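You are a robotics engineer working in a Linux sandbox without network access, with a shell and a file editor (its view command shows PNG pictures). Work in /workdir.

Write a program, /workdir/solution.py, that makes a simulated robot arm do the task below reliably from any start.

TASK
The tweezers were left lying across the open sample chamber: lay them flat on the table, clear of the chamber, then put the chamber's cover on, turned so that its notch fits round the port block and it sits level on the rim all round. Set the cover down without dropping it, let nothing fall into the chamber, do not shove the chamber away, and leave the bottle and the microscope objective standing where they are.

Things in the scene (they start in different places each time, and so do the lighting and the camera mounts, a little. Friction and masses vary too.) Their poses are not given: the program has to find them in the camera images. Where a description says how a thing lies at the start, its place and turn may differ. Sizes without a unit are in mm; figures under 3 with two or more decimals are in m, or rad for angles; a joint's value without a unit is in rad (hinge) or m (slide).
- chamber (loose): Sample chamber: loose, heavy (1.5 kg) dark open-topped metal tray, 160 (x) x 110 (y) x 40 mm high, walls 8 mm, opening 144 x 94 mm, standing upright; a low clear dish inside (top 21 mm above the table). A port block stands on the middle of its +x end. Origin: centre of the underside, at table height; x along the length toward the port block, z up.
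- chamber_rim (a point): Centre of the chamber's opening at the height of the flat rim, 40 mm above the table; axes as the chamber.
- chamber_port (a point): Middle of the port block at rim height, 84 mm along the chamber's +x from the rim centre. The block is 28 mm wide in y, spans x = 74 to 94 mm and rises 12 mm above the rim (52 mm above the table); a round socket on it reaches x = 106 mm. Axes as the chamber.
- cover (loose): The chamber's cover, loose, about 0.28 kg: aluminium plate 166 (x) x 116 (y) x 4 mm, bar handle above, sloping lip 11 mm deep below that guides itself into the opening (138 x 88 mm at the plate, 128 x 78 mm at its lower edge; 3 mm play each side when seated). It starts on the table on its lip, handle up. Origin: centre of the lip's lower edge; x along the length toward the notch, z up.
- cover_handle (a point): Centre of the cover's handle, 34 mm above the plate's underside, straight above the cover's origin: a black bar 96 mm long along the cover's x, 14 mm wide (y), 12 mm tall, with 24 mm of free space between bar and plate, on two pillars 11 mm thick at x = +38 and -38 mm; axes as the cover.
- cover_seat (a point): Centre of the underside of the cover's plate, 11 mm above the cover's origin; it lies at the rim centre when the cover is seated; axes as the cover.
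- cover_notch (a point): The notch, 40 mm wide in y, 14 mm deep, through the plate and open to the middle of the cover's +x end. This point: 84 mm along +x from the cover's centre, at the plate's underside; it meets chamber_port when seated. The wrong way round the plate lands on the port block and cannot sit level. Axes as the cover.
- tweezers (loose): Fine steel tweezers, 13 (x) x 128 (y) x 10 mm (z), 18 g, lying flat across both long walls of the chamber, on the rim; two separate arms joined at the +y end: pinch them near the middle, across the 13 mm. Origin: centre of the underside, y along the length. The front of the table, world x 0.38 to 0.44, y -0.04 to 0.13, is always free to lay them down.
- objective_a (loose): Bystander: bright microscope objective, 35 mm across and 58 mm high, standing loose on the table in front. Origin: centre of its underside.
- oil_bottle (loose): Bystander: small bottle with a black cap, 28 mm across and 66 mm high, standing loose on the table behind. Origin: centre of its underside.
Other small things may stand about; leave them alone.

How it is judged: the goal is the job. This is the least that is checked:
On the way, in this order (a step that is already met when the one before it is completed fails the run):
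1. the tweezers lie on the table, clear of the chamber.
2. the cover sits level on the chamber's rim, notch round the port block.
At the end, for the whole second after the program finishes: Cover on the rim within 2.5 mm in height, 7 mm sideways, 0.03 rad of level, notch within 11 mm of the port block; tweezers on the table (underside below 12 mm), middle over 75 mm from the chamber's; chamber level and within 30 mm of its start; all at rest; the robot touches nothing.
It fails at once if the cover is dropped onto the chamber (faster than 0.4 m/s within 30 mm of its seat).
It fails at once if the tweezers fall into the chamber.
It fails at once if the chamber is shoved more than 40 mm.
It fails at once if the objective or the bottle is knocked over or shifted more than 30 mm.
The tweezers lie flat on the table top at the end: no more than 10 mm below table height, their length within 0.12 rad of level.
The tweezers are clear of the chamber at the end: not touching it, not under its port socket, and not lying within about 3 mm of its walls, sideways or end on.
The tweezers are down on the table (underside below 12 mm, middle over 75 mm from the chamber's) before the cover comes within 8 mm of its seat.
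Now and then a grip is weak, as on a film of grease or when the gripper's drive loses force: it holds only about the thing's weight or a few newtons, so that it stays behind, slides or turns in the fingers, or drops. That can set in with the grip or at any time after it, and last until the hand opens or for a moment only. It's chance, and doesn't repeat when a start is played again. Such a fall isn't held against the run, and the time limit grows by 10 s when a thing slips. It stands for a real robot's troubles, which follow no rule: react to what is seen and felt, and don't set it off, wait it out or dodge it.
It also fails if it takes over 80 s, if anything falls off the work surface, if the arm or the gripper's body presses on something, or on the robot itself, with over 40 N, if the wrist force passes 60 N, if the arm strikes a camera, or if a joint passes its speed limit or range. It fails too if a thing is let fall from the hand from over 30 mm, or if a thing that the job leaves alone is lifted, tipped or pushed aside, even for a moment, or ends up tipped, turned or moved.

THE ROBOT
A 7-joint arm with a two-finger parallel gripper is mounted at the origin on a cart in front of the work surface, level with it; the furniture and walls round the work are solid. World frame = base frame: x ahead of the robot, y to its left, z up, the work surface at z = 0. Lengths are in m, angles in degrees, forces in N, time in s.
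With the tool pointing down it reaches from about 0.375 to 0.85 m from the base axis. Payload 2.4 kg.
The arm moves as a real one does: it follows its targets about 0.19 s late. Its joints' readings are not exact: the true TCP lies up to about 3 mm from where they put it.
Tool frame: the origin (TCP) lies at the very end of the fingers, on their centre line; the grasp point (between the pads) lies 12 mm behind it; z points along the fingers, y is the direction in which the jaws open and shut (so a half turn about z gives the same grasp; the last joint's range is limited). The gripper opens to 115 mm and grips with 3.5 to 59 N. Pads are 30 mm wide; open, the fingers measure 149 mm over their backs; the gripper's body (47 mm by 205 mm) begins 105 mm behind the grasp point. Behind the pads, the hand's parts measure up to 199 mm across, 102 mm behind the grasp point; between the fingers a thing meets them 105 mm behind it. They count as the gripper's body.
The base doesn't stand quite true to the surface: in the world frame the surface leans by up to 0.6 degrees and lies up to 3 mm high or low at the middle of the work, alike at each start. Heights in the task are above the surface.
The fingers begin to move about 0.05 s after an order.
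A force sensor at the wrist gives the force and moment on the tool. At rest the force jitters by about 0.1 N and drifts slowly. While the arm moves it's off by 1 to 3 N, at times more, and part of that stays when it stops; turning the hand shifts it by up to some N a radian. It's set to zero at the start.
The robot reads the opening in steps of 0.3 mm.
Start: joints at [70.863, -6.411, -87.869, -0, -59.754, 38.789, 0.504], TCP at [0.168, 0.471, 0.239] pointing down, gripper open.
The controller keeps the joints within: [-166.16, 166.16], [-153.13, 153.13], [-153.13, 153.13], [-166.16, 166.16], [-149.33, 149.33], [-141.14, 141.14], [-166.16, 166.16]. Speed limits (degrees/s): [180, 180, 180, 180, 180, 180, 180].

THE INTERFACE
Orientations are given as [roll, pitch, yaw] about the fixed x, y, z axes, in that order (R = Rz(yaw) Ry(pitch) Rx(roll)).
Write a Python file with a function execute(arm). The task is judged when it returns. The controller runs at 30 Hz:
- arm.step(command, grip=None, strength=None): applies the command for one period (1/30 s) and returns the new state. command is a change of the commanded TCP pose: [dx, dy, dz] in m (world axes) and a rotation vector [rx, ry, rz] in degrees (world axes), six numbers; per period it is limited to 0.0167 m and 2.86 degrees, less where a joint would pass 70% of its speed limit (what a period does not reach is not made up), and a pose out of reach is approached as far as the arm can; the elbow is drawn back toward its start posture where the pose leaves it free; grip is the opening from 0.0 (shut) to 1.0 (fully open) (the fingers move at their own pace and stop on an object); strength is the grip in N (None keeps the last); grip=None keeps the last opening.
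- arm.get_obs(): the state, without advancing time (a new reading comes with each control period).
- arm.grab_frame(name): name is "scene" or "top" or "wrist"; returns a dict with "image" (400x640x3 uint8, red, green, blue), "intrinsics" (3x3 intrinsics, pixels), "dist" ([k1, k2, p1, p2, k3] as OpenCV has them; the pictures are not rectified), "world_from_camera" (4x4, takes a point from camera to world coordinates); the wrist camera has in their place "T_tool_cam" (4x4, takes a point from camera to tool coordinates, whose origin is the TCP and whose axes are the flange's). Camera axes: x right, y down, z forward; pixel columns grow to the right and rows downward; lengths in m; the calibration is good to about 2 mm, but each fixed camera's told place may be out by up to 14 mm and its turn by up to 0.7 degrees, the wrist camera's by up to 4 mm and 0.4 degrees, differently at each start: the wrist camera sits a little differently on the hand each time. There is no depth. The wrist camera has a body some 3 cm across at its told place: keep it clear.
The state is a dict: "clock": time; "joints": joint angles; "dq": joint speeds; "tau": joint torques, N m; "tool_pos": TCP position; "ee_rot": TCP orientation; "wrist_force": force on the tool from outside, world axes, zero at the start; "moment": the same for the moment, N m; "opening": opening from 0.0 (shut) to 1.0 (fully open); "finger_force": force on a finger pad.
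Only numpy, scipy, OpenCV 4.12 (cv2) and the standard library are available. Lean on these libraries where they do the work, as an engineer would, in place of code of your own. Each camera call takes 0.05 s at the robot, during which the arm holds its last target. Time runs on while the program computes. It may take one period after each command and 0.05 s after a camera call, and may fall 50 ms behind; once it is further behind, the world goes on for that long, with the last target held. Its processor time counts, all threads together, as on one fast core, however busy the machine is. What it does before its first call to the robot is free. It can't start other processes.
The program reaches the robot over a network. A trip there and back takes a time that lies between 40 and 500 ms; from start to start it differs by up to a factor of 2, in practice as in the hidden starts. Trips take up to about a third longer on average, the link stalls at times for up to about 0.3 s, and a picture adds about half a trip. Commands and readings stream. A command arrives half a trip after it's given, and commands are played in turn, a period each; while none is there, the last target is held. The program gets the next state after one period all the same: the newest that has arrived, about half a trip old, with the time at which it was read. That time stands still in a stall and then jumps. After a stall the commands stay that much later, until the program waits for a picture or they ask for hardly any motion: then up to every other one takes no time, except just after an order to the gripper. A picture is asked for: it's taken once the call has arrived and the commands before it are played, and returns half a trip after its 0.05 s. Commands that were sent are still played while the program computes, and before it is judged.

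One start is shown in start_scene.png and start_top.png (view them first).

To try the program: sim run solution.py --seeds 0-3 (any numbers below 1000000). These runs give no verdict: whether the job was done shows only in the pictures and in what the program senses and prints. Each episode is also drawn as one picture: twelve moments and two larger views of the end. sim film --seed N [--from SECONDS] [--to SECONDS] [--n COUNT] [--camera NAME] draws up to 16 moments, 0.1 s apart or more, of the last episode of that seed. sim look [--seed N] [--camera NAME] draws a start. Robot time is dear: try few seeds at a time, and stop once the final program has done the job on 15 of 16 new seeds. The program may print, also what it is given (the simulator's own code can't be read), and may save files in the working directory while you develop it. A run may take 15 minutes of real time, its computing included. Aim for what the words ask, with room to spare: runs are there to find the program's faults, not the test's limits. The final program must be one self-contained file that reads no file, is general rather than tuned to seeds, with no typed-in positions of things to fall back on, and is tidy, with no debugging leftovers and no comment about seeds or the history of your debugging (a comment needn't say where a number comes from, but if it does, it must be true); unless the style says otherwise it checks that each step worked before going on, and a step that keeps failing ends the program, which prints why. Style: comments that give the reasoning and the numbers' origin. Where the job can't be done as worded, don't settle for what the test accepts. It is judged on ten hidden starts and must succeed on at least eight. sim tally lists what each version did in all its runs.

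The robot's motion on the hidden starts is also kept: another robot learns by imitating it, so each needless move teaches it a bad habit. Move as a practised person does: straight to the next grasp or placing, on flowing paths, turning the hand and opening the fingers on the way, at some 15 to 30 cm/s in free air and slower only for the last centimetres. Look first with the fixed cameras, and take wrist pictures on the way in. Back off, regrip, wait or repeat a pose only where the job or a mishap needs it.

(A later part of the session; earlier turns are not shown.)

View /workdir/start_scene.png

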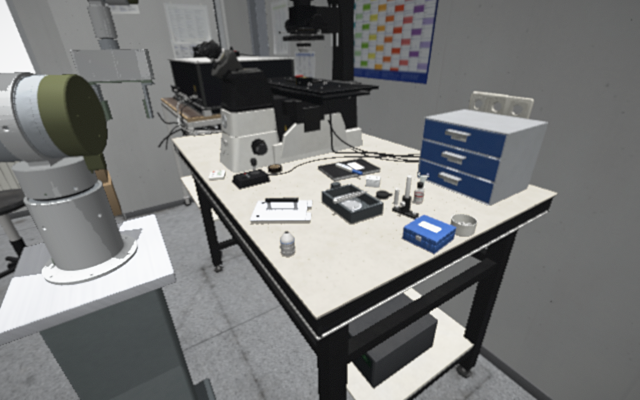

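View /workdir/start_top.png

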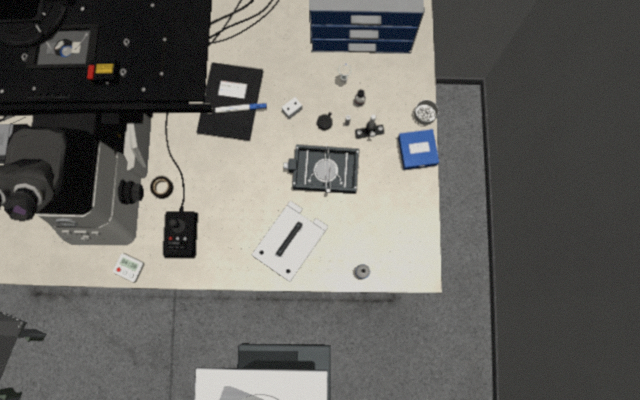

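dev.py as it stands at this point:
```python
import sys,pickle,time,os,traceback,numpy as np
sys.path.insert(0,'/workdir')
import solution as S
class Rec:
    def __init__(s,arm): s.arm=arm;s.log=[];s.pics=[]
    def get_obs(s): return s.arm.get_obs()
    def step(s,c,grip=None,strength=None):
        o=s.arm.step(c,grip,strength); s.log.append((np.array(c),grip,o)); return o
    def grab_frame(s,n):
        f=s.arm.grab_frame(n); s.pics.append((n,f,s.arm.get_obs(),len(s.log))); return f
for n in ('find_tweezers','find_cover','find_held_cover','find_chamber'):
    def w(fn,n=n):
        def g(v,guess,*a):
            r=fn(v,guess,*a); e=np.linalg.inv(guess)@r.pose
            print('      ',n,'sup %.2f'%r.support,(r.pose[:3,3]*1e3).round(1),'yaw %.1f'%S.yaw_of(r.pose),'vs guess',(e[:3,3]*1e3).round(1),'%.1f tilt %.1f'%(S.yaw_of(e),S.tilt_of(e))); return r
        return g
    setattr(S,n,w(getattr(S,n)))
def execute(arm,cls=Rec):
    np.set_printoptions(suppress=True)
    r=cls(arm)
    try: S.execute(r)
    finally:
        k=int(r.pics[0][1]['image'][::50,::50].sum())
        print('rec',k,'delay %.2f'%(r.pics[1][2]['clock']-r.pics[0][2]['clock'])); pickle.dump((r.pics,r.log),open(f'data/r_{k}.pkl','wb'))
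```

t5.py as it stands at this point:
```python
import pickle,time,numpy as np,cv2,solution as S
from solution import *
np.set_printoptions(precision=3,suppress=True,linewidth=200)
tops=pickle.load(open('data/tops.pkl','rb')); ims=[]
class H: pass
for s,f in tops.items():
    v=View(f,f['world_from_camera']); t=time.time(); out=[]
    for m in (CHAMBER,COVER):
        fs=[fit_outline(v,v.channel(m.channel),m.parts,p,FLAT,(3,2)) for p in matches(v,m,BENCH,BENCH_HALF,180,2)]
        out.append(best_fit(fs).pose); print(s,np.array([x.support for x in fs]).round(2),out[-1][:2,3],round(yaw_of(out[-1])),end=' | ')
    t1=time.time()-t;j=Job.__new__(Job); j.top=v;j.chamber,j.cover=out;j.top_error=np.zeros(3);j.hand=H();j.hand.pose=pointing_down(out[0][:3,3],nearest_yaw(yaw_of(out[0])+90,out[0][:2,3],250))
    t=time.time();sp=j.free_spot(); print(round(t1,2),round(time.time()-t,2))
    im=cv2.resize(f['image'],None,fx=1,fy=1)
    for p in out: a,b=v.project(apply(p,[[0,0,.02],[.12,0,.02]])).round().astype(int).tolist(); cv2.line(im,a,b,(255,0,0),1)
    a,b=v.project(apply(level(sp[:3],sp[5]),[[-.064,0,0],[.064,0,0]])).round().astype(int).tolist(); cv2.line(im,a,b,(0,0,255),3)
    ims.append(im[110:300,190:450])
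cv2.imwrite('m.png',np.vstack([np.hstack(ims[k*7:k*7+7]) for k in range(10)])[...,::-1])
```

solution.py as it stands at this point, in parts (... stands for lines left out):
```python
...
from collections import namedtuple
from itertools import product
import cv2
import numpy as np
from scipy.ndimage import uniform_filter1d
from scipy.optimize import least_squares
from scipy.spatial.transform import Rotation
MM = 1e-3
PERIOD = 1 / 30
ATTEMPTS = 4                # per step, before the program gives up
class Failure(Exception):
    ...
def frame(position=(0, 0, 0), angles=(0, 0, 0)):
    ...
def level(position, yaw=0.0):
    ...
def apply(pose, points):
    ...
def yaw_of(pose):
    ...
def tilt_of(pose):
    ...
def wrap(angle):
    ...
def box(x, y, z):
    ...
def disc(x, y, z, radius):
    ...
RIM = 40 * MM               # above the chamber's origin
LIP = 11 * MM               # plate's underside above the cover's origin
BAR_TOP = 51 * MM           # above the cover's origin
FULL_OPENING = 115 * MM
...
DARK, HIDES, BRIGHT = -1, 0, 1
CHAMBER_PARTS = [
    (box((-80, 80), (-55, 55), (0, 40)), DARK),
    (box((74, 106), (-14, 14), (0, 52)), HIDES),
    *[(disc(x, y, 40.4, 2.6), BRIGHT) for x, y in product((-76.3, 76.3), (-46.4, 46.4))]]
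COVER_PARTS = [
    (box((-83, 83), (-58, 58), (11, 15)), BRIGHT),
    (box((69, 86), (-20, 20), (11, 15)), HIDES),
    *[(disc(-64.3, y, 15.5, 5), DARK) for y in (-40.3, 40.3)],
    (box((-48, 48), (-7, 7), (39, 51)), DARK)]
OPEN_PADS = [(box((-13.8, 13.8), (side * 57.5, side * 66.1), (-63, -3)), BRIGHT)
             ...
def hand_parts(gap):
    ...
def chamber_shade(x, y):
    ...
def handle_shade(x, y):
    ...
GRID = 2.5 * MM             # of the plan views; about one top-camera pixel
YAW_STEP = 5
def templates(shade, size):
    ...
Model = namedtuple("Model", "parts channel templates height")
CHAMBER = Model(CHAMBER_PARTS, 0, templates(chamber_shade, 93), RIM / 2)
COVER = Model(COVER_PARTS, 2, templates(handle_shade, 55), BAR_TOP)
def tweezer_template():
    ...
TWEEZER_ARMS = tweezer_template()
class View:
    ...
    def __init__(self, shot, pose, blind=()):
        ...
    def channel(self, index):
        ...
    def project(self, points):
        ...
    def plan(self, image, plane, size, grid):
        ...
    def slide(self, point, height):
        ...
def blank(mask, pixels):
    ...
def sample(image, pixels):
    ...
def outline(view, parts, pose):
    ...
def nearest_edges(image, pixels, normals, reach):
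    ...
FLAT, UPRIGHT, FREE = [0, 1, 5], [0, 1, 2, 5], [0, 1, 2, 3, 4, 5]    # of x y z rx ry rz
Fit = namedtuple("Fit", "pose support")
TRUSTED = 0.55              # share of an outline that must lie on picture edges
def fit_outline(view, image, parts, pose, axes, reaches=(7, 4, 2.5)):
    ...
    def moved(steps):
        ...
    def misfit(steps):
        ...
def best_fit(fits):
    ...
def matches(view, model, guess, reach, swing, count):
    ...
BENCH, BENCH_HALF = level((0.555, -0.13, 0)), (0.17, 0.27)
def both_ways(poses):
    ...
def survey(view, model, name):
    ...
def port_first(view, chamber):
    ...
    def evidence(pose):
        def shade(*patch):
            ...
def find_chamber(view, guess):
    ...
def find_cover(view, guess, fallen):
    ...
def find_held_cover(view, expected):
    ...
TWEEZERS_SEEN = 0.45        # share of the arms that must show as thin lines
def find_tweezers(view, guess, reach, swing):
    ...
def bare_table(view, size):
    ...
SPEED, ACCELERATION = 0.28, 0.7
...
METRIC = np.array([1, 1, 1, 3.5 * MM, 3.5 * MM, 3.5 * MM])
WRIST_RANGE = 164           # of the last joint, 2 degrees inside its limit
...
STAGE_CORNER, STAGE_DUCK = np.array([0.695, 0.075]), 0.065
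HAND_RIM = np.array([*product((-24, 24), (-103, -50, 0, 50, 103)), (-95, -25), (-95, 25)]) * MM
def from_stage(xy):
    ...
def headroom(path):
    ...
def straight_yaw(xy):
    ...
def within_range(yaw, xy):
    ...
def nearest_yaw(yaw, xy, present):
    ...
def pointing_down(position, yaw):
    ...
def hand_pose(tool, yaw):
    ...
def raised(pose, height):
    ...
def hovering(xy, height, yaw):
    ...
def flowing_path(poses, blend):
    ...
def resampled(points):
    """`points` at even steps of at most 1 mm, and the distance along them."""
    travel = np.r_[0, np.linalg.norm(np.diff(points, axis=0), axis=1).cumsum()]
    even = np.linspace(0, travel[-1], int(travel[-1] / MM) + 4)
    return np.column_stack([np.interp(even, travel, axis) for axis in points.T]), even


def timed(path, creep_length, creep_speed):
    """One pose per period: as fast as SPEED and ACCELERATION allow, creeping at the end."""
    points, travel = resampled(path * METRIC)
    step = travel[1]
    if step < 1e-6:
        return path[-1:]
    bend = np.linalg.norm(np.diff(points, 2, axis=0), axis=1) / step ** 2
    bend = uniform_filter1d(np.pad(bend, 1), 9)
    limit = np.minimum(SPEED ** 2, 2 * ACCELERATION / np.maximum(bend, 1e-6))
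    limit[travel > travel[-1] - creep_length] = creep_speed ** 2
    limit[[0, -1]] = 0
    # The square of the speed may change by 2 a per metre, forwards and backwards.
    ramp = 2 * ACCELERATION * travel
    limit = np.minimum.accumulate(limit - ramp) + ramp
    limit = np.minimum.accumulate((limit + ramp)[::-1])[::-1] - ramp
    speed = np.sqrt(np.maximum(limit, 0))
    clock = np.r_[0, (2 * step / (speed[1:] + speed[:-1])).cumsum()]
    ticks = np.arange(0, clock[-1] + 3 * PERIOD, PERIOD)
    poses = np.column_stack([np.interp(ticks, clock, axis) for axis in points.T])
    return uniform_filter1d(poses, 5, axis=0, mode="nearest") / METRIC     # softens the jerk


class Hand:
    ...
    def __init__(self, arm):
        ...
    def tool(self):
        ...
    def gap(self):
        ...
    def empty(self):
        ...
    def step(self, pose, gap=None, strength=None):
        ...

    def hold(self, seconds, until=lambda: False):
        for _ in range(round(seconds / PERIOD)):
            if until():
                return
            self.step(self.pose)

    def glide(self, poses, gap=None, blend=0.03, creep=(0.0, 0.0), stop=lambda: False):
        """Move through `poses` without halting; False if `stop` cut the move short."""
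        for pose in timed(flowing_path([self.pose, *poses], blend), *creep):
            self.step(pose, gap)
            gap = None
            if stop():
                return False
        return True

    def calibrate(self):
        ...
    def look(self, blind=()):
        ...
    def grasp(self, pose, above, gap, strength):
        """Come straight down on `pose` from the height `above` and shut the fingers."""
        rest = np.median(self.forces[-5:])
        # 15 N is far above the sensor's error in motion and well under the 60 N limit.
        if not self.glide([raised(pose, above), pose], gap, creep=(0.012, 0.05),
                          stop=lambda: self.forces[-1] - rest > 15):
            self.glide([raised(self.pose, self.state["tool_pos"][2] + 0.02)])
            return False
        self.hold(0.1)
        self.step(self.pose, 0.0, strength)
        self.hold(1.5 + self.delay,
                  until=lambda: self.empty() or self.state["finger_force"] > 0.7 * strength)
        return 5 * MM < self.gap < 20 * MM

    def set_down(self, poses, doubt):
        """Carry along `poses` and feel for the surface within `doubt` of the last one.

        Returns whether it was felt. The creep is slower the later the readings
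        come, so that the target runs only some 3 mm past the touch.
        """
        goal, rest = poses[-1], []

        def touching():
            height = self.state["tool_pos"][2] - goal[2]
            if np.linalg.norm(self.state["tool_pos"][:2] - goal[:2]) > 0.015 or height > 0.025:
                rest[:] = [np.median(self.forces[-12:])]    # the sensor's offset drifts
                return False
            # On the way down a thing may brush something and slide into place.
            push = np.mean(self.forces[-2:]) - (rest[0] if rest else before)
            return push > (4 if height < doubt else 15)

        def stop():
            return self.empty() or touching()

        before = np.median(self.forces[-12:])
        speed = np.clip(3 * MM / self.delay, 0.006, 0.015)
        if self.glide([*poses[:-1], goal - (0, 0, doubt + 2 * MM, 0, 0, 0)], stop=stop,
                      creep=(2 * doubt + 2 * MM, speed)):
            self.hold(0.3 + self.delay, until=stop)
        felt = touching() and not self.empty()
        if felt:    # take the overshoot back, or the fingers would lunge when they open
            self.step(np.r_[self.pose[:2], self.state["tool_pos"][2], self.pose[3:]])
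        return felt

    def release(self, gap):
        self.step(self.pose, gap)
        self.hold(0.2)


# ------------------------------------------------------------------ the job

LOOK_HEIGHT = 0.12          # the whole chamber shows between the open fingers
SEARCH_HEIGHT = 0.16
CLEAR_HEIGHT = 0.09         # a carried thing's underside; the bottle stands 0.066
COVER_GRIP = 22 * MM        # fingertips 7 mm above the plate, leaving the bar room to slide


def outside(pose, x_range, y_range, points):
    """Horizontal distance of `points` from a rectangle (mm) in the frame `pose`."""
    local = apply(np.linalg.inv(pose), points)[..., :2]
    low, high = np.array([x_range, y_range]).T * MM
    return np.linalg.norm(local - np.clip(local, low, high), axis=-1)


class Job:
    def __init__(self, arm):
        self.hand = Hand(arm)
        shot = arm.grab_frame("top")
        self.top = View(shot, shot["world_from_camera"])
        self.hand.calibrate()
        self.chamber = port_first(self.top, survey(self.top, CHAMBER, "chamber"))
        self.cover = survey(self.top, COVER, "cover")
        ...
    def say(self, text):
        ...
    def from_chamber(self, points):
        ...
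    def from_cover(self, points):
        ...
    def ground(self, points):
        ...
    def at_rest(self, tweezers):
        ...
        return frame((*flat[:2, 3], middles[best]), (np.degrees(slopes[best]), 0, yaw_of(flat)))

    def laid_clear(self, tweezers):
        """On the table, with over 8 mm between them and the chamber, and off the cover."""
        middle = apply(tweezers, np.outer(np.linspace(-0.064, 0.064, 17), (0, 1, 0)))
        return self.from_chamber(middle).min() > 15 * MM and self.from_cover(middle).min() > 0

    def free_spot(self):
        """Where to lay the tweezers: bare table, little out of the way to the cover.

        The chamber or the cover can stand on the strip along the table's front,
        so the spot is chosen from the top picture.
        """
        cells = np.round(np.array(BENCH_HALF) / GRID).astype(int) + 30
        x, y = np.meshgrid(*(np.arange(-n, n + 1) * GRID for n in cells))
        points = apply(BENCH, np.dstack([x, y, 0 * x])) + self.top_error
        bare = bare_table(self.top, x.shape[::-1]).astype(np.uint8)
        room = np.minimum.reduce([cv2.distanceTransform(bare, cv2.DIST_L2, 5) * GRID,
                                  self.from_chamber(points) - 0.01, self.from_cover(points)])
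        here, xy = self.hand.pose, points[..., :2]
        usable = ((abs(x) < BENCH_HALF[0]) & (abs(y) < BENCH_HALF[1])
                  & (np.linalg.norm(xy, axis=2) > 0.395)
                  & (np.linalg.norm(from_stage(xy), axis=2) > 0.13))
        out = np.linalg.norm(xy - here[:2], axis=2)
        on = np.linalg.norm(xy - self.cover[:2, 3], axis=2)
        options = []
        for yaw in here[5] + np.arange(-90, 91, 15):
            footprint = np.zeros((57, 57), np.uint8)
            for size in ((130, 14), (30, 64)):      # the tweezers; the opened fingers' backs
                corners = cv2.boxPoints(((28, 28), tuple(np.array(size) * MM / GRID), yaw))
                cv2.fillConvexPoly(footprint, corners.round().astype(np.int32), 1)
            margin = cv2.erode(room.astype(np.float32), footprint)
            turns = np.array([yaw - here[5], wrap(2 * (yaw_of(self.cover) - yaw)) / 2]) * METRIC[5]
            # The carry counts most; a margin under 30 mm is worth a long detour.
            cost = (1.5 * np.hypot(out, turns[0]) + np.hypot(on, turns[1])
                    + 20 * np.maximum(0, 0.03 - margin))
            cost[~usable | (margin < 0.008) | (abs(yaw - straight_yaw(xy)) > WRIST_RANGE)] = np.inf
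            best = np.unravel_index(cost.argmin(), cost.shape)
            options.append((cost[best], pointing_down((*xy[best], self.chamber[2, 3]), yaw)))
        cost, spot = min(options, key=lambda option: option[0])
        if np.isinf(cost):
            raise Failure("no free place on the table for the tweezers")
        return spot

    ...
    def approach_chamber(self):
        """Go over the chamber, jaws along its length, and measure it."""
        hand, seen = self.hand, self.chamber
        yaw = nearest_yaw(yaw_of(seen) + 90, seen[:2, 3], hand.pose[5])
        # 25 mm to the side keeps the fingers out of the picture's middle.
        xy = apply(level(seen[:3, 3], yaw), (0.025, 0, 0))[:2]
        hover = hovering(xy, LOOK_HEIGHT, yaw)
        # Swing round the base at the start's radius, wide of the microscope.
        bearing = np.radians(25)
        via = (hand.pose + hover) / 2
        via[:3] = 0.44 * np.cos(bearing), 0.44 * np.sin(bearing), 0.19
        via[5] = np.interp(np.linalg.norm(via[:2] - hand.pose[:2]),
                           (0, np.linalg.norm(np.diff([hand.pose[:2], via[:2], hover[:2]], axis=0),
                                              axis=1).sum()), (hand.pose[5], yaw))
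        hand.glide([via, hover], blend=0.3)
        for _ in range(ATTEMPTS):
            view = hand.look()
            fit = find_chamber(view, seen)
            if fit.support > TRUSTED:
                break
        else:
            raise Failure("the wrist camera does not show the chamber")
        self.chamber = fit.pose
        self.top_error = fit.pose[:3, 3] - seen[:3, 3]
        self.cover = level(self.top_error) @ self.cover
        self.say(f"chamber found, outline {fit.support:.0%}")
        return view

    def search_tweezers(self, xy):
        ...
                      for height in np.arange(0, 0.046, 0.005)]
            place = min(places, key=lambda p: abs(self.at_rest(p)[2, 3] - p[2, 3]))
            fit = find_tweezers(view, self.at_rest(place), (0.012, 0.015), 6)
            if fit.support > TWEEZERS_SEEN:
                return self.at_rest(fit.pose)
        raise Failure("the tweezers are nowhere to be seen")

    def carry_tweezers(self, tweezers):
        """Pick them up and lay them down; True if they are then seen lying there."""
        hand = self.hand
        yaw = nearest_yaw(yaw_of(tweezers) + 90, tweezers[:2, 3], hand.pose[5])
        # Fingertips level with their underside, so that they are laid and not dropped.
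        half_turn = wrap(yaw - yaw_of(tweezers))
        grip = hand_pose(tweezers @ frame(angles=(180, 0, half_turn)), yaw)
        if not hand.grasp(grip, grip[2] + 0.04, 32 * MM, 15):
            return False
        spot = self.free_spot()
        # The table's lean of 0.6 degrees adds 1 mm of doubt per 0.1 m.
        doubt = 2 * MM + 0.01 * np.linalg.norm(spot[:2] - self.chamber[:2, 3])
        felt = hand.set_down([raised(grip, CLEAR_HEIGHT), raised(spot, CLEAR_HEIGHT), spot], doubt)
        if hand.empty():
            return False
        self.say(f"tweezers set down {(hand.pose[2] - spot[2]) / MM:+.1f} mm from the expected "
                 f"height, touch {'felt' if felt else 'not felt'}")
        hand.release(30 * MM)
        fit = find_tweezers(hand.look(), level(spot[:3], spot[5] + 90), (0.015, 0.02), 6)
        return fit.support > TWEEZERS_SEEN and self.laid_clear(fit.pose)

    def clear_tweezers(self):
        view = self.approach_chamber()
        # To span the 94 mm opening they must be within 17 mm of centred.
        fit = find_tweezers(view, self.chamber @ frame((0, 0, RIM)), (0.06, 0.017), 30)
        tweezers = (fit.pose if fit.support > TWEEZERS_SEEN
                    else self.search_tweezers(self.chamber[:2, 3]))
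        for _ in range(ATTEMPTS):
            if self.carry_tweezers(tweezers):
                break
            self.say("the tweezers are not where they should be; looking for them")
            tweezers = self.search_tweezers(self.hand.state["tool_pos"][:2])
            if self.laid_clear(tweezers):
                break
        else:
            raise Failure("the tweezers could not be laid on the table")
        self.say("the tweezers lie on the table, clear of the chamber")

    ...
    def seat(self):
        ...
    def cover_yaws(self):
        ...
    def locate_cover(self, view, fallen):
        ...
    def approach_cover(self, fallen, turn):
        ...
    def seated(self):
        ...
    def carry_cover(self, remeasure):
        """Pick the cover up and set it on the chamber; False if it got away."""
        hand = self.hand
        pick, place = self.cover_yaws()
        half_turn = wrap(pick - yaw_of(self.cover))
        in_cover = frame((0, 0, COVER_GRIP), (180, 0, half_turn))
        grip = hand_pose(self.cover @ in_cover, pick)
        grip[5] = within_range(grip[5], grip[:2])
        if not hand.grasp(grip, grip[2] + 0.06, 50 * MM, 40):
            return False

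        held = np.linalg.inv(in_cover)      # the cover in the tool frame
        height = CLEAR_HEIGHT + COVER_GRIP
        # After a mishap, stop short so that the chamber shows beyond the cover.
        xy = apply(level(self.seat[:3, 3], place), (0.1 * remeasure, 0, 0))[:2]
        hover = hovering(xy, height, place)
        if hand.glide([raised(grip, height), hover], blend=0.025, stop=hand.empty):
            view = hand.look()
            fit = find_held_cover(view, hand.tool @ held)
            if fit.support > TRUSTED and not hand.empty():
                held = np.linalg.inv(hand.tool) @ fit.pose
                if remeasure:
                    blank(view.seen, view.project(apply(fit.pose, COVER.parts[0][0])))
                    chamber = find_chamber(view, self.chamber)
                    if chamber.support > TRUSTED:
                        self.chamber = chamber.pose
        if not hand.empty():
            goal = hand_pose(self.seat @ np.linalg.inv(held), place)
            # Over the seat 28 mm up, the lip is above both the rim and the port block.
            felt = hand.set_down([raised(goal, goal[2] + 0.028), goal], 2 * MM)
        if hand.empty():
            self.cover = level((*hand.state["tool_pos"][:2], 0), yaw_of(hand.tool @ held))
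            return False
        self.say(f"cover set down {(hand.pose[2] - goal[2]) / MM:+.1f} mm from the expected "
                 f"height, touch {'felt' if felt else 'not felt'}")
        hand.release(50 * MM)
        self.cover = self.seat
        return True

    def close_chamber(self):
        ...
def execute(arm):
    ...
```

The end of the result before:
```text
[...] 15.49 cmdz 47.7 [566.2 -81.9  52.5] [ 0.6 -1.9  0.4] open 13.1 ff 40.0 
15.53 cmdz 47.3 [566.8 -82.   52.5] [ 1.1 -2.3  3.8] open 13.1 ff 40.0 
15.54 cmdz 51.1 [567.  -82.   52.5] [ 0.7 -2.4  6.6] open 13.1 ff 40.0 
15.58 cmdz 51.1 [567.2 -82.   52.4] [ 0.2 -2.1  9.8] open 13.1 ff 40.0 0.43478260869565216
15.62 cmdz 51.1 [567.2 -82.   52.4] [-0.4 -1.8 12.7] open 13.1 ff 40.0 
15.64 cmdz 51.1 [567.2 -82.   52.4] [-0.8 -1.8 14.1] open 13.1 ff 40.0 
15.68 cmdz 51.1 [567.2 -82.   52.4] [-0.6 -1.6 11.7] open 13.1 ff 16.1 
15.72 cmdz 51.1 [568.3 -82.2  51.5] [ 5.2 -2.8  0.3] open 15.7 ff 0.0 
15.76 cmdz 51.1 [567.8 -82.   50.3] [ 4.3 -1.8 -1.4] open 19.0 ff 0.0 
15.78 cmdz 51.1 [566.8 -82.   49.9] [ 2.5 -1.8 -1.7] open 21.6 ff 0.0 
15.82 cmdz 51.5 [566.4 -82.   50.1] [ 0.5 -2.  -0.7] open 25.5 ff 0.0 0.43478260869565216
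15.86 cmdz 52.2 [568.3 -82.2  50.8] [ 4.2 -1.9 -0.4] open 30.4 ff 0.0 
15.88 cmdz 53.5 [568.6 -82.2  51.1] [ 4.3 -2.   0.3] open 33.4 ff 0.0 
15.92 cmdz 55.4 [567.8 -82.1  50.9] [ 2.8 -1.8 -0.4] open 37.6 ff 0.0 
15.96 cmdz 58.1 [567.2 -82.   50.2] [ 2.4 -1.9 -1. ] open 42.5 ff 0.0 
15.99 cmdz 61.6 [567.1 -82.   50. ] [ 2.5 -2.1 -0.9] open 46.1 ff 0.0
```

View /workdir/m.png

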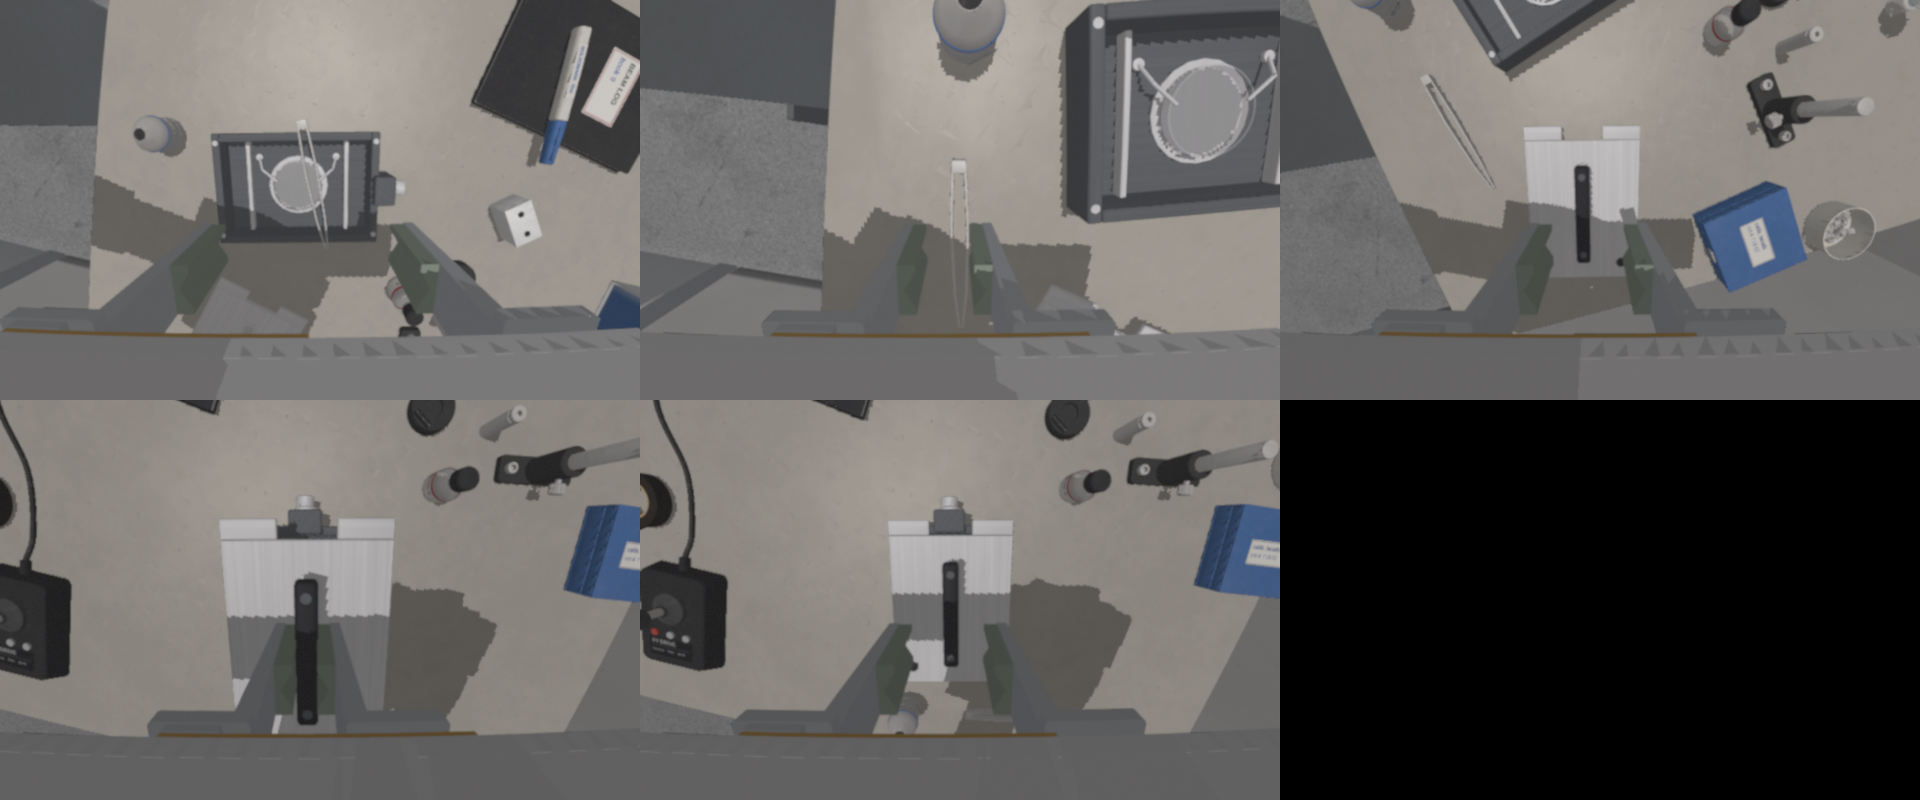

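```bash
cd /workdir; python3 - <<'E'
s=open('solution.py').read()
def rep(a,b):
    global s
    assert s.count(a)==1,a
    s=s.replace(a,b)
rep('''def timed(path, creep_length, creep_speed):
    """One pose per period: as fast as SPEED and ACCELERATION allow, creeping at the end."""''',
'''def timed(path, slow):
    """One pose per period, as fast as allowed; `slow` lists (last metres, speed there)."""''')
rep('''    limit[travel > travel[-1] - creep_length] = creep_speed ** 2
''','''    for length, speed in slow:
        limit = np.minimum(limit, np.where(travel > travel[-1] - length, speed ** 2, np.inf))
''')
rep("creep=(0.0, 0.0), stop","slow=(), stop")
rep("blend), *creep):","blend), slow):")
rep("creep=(0.012, 0.05),","slow=[(0.015, 0.06)],")
a=s.index("        self.hold(0.1)\n        self.step(self.pose, 0.0");b=s.index("    def release(")
s=s[:a]+'''        self.hold(0.1)
        self.shut(strength)
        if not self.empty() and self.state["finger_force"] < strength / 2:
            # The pads feel far less than was ordered: take a fresh grip before lifting.
            self.step(self.pose, gap)
            self.hold(0.5 + self.delay, until=lambda: self.gap > 20 * MM)
            self.shut(strength)
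        return not self.empty() and self.gap < 20 * MM

    def shut(self, strength):
        """Shut the fingers until they meet something, or each other."""
        self.step(self.pose, 0.0, strength)
        self.hold(1.0 + self.delay, until=lambda: self.empty() or (
            self.gap < 16 * MM and self.state["finger_force"] > 1))
        self.hold(0.2, until=lambda: self.state["finger_force"] > 0.7 * strength)

    def set_down(self, poses, doubt):
        """Carry along `poses` and feel for the surface within `doubt` of the last one.

        Returns how far above that pose it was felt, or None. The creep is slower
        the later the readings come, so that the target runs little past the touch.
        """
        goal, rest = poses[-1], np.median(self.forces[-12:])

        def touching():
            nonlocal rest
            offset = self.state["tool_pos"] - goal[:3]
            if np.hypot(*offset[:2]) > 0.03 or offset[2] > 0.04:
                rest = np.median(self.forces[-12:])     # the sensor's offset drifts in motion
                return False
            # Higher up, a thing may brush something and still slide into place.
            return self.forces[-1] - rest > (3.5 if offset[2] < doubt + 2 * MM else 15)

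        def stop():
            return self.empty() or touching()

        beyond = doubt + 2 * MM
        creep = np.clip(2.5 * MM / self.delay, 0.005, 0.014)
        # A fast descent bows the arm's path by 4 mm, hence the slow last 25 mm.
        if self.glide([*poses[:-1], goal - (0, 0, beyond, 0, 0, 0)], stop=stop,
                      slow=[(beyond + 0.025, 0.06), (beyond + doubt, creep)]):
            self.hold(0.3 + self.delay, until=stop)
        if self.empty() or not touching():
            return None
        # Take the overshoot back, or the fingers would lunge when they open.
        touch = self.state["tool_pos"][2]
        self.step(np.r_[self.pose[:2], touch + 0.5 * MM, self.pose[3:]])
        self.hold(0.07)
        return touch - goal[2]

'''+s[b:]
rep('''        # 25 mm to the side keeps the fingers out of the picture's middle.
        xy = apply(level(seen[:3, 3], yaw), (0.025, 0, 0))[:2]
        hover = hovering(xy, LOOK_HEIGHT, yaw)
''','''        hover = hovering(seen[:2, 3], LOOK_HEIGHT, yaw)
''')
a=s.index("    def carry_tweezers(");b=s.index("    def clear_tweezers(")
s=s[:a]+'''    def carry_tweezers(self, tweezers):
        """Pick them up and lay them down; True if they met the table still in the fingers."""
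        hand = self.hand
        yaw = nearest_yaw(yaw_of(tweezers) + 90, tweezers[:2, 3], hand.pose[5])
        in_tweezers = frame((0, 0, TWEEZER_GRIP), (180, 0, yaw - yaw_of(tweezers)))
        grip = hand_pose(tweezers @ in_tweezers, yaw)
        spot = self.free_spot(grip) + (0, 0, TWEEZER_GRIP, 0, 0, 0)
        if not hand.grasp(grip, grip[2] + 0.04, 32 * MM, 10):
            return False
        # The table's lean of 0.6 degrees adds 1 mm of doubt per 0.1 m.
        doubt = 1.5 * MM + 0.01 * np.linalg.norm(spot[:2] - self.chamber[:2, 3])
        touch = hand.set_down([raised(grip, CLEAR_HEIGHT), raised(spot, CLEAR_HEIGHT), spot], doubt)
        if hand.empty():
            return False
        hand.release(30 * MM)
        self.say(f"tweezers let go; {describe(touch)}")
        return touch is not None and touch < doubt + 2 * MM

'''+s[b:]
rep("def free_spot(self):","def free_spot(self, here):")
rep("here, xy = self.hand.pose, points[..., :2]","xy = points[..., :2]")
rep("COVER_GRIP = 22","TWEEZER_GRIP = 2.5 * MM     # fingertips above their underside, so that they touch down first\nCOVER_GRIP = 22")
rep("            felt = hand.set_down([raised(goal","            touch = hand.set_down([raised(goal")
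rep('''        self.say(f"cover set down {(hand.pose[2] - goal[2]) / MM:+.1f} mm from the expected "
                 f"height, touch {'felt' if felt else 'not felt'}")
        hand.release(50 * MM)
''','''        hand.release(50 * MM)
        self.say(f"cover let go; {describe(touch)}")
''')
rep("class Job:\n",'''def describe(touch):
    if touch is None:
        return "no touch was felt"
    return f"the touch came {touch / MM:+.1f} mm from the expected height"


class Job:
''')
open('solution.py','w').write(s)
E
sed -i 's/j.free_spot()/j.free_spot(j.hand.pose)/' t5.py
sim run dev.py --seeds 2,20,22,44
```

```text
seed 2: ran (21.04 s, 0.31 s of it while the program computed)
  peaks (forces smoothed over 0.04 s; joint_speed as a share of its limit): {'wrist_N': 17.29, 'joint_speed': 0.44}
  printed:
           find_chamber sup 0.98 [614.5 -86.    1.8] yaw -8.5 vs guess [-13.5  -9.7   1.8] 0.1 tilt 0.0
      4.3 s  chamber found, outline 98%
           find_tweezers sup 0.57 [621.  -84.2  41.8] yaw -10.5 vs guess [6.1 2.8 0. ] -2.0 tilt 0.0
      8.6 s  tweezers let go; the touch came -0.0 mm from the expected height
      8.6 s  the tweezers lie on the table, clear of the chamber
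           find_cover sup 0.96 [ 436.4 -173.4   -1.2] yaw -89.2 vs guess [-5.   1.1 -3. ] 0.4 tilt 0.0
           find_held_cover sup 0.95 [615.  -85.6  89.6] yaw -8.4 vs guess [1.8 0.  1.9] 0.1 tilt 0.0
     18.4 s  cover let go; the touch came +0.4 mm from the expected height
           find_cover sup 0.92 [615.1 -81.1  30.7] yaw -8.5 vs guess [-0.2  4.9 -0.1] 0.1 tilt 0.0
     19.7 s  cover from its seat: [-0.2  4.9 -0.1] mm, tilt 0.0, turn 0.1 degrees
     19.7 s  the cover sits on the rim, its notch round the port block
    rec 40322 delay 0.16
seed 20: ran (22.77 s, 0.67 s of it while the program computed)
  peaks (forces smoothed over 0.04 s; joint_speed as a share of its limit): {'wrist_N': 11.87, 'joint_speed': 0.31}
  printed:
           find_chamber sup 0.96 [ 537.  -280.2    0.5] yaw 53.6 vs guess [9.8 8.4 0.5] -0.0 tilt 0.0
      4.9 s  chamber found, outline 96%
           find_tweezers sup 0.72 [ 532.8 -280.3   40.5] yaw 47.6 vs guess [-2.7  3.3  0. ] -6.0 tilt 0.0
      7.0 s  the tweezers are not where they should be; looking for them
           find_tweezers sup 0.65 [ 527.1 -278.6   20. ] yaw 48.0 vs guess [-2.9  1.3  0. ] 48.0 tilt 0.0
           find_tweezers sup 0.70 [ 525.6 -278.1   40.5] yaw 48.0 vs guess [0. 5. 0.] 0.0 tilt 0.0
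     12.6 s  tweezers let go; the touch came +4.5 mm from the expected height
     12.6 s  the tweezers lie on the table, clear of the chamber
           find_cover sup 0.90 [483.4  -8.5   0.7] yaw 85.2 vs guess [-2.  -3.1  0.3] -0.2 tilt 0.0
           find_held_cover sup 0.87 [ 536.6 -279.1   90.9] yaw 53.8 vs guess [-0.3 -0.3  1. ] 0.1 tilt 0.0
     20.2 s  cover let go; the touch came -0.2 mm from the expected height
           find_cover sup 0.94 [ 537.7 -281.2   29.6] yaw 53.5 vs guess [-0.5 -1.2  0.1] -0.1 tilt 0.0
     21.4 s  cover from its seat: [-0.5 -1.2  0.1] mm, tilt 0.0, turn -0.1 degrees
     21.4 s  the cover sits on the rim, its notch round the port block
    rec 34862 delay 0.16
seed 22: stopped at 11.74 s: the arm or the gripper's body pressed on something with over 40 N (gripper body/arm wrist3 on microscope_c10) (11.74 s, 0.33 s of it while the program computed)
  peaks (forces smoothed over 0.04 s; joint_speed as a share of its limit): {'wrist_N': 41.55, 'joint_speed': 0.29}
  printed:
           find_chamber sup 1.00 [ 473.1 -169.2   -0. ] yaw 68.7 vs guess [ 3.4 -0.2 -0. ] 0.5 tilt 0.0
      4.4 s  chamber found, outline 100%
           find_tweezers sup 0.71 [ 472.8 -167.    40. ] yaw 68.7 vs guess [2. 1. 0.] -0.0 tilt 0.0
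      8.9 s  tweezers let go; the touch came +3.0 mm from the expected height
      8.9 s  the tweezers lie on the table, clear of the chamber
           find_cover sup 0.87 [627.1  56.1   2. ] yaw -58.3 vs guess [-0.4 -1.7  2.1] 0.2 tilt 0.0
    rec 37628 delay 0.17
seed 44: ran (19.86 s, 0.31 s of it while the program computed)
  peaks (forces smoothed over 0.04 s; joint_speed as a share of its limit): {'wrist_N': 13.93, 'joint_speed': 0.27}
  printed:
           find_chamber sup 0.99 [601.6  69.1   3.3] yaw 79.8 vs guess [-7.6  9.7  3.3] -0.1 tilt 0.0
      4.0 s  chamber found, outline 99%
           find_tweezers sup 0.81 [595.4  74.9  43.3] yaw 91.8 vs guess [4.6 7.1 0. ] 12.0 tilt 0.0
      8.4 s  tweezers let go; the touch came +0.1 mm from the expected height
      8.4 s  the tweezers lie on the table, clear of the chamber
           find_cover sup 0.96 [ 413.1 -329.    -1.3] yaw 106.6 vs guess [ 1.7  2.6 -4.5] -0.2 tilt 0.0
           find_held_cover sup 0.87 [565.2  50.   91.1] yaw 79.7 vs guess [ 1.5 -0.2  1. ] 0.0 tilt 0.0
     17.2 s  cover let go; the touch came +0.8 mm from the expected height
           find_cover sup 0.94 [603.8  70.4  32.5] yaw 79.8 vs guess [ 1.7 -1.9  0.3] -0.0 tilt 0.0
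     18.5 s  cover from its seat: [ 1.7 -1.9  0.3] mm, tilt 0.0, turn -0.0 degrees
     18.5 s  the cover sits on the rim, its notch round the port block
    rec 35796 delay 0.17
seed 2 drawn, picture: /workdir/pics/film_13_2.png
seed 20 drawn, picture: /workdir/pics/film_13_20.png
seed 22 drawn, picture: /workdir/pics/film_13_22.png
seed 44 drawn, picture: /workdir/pics/film_13_44.png
4 run
```

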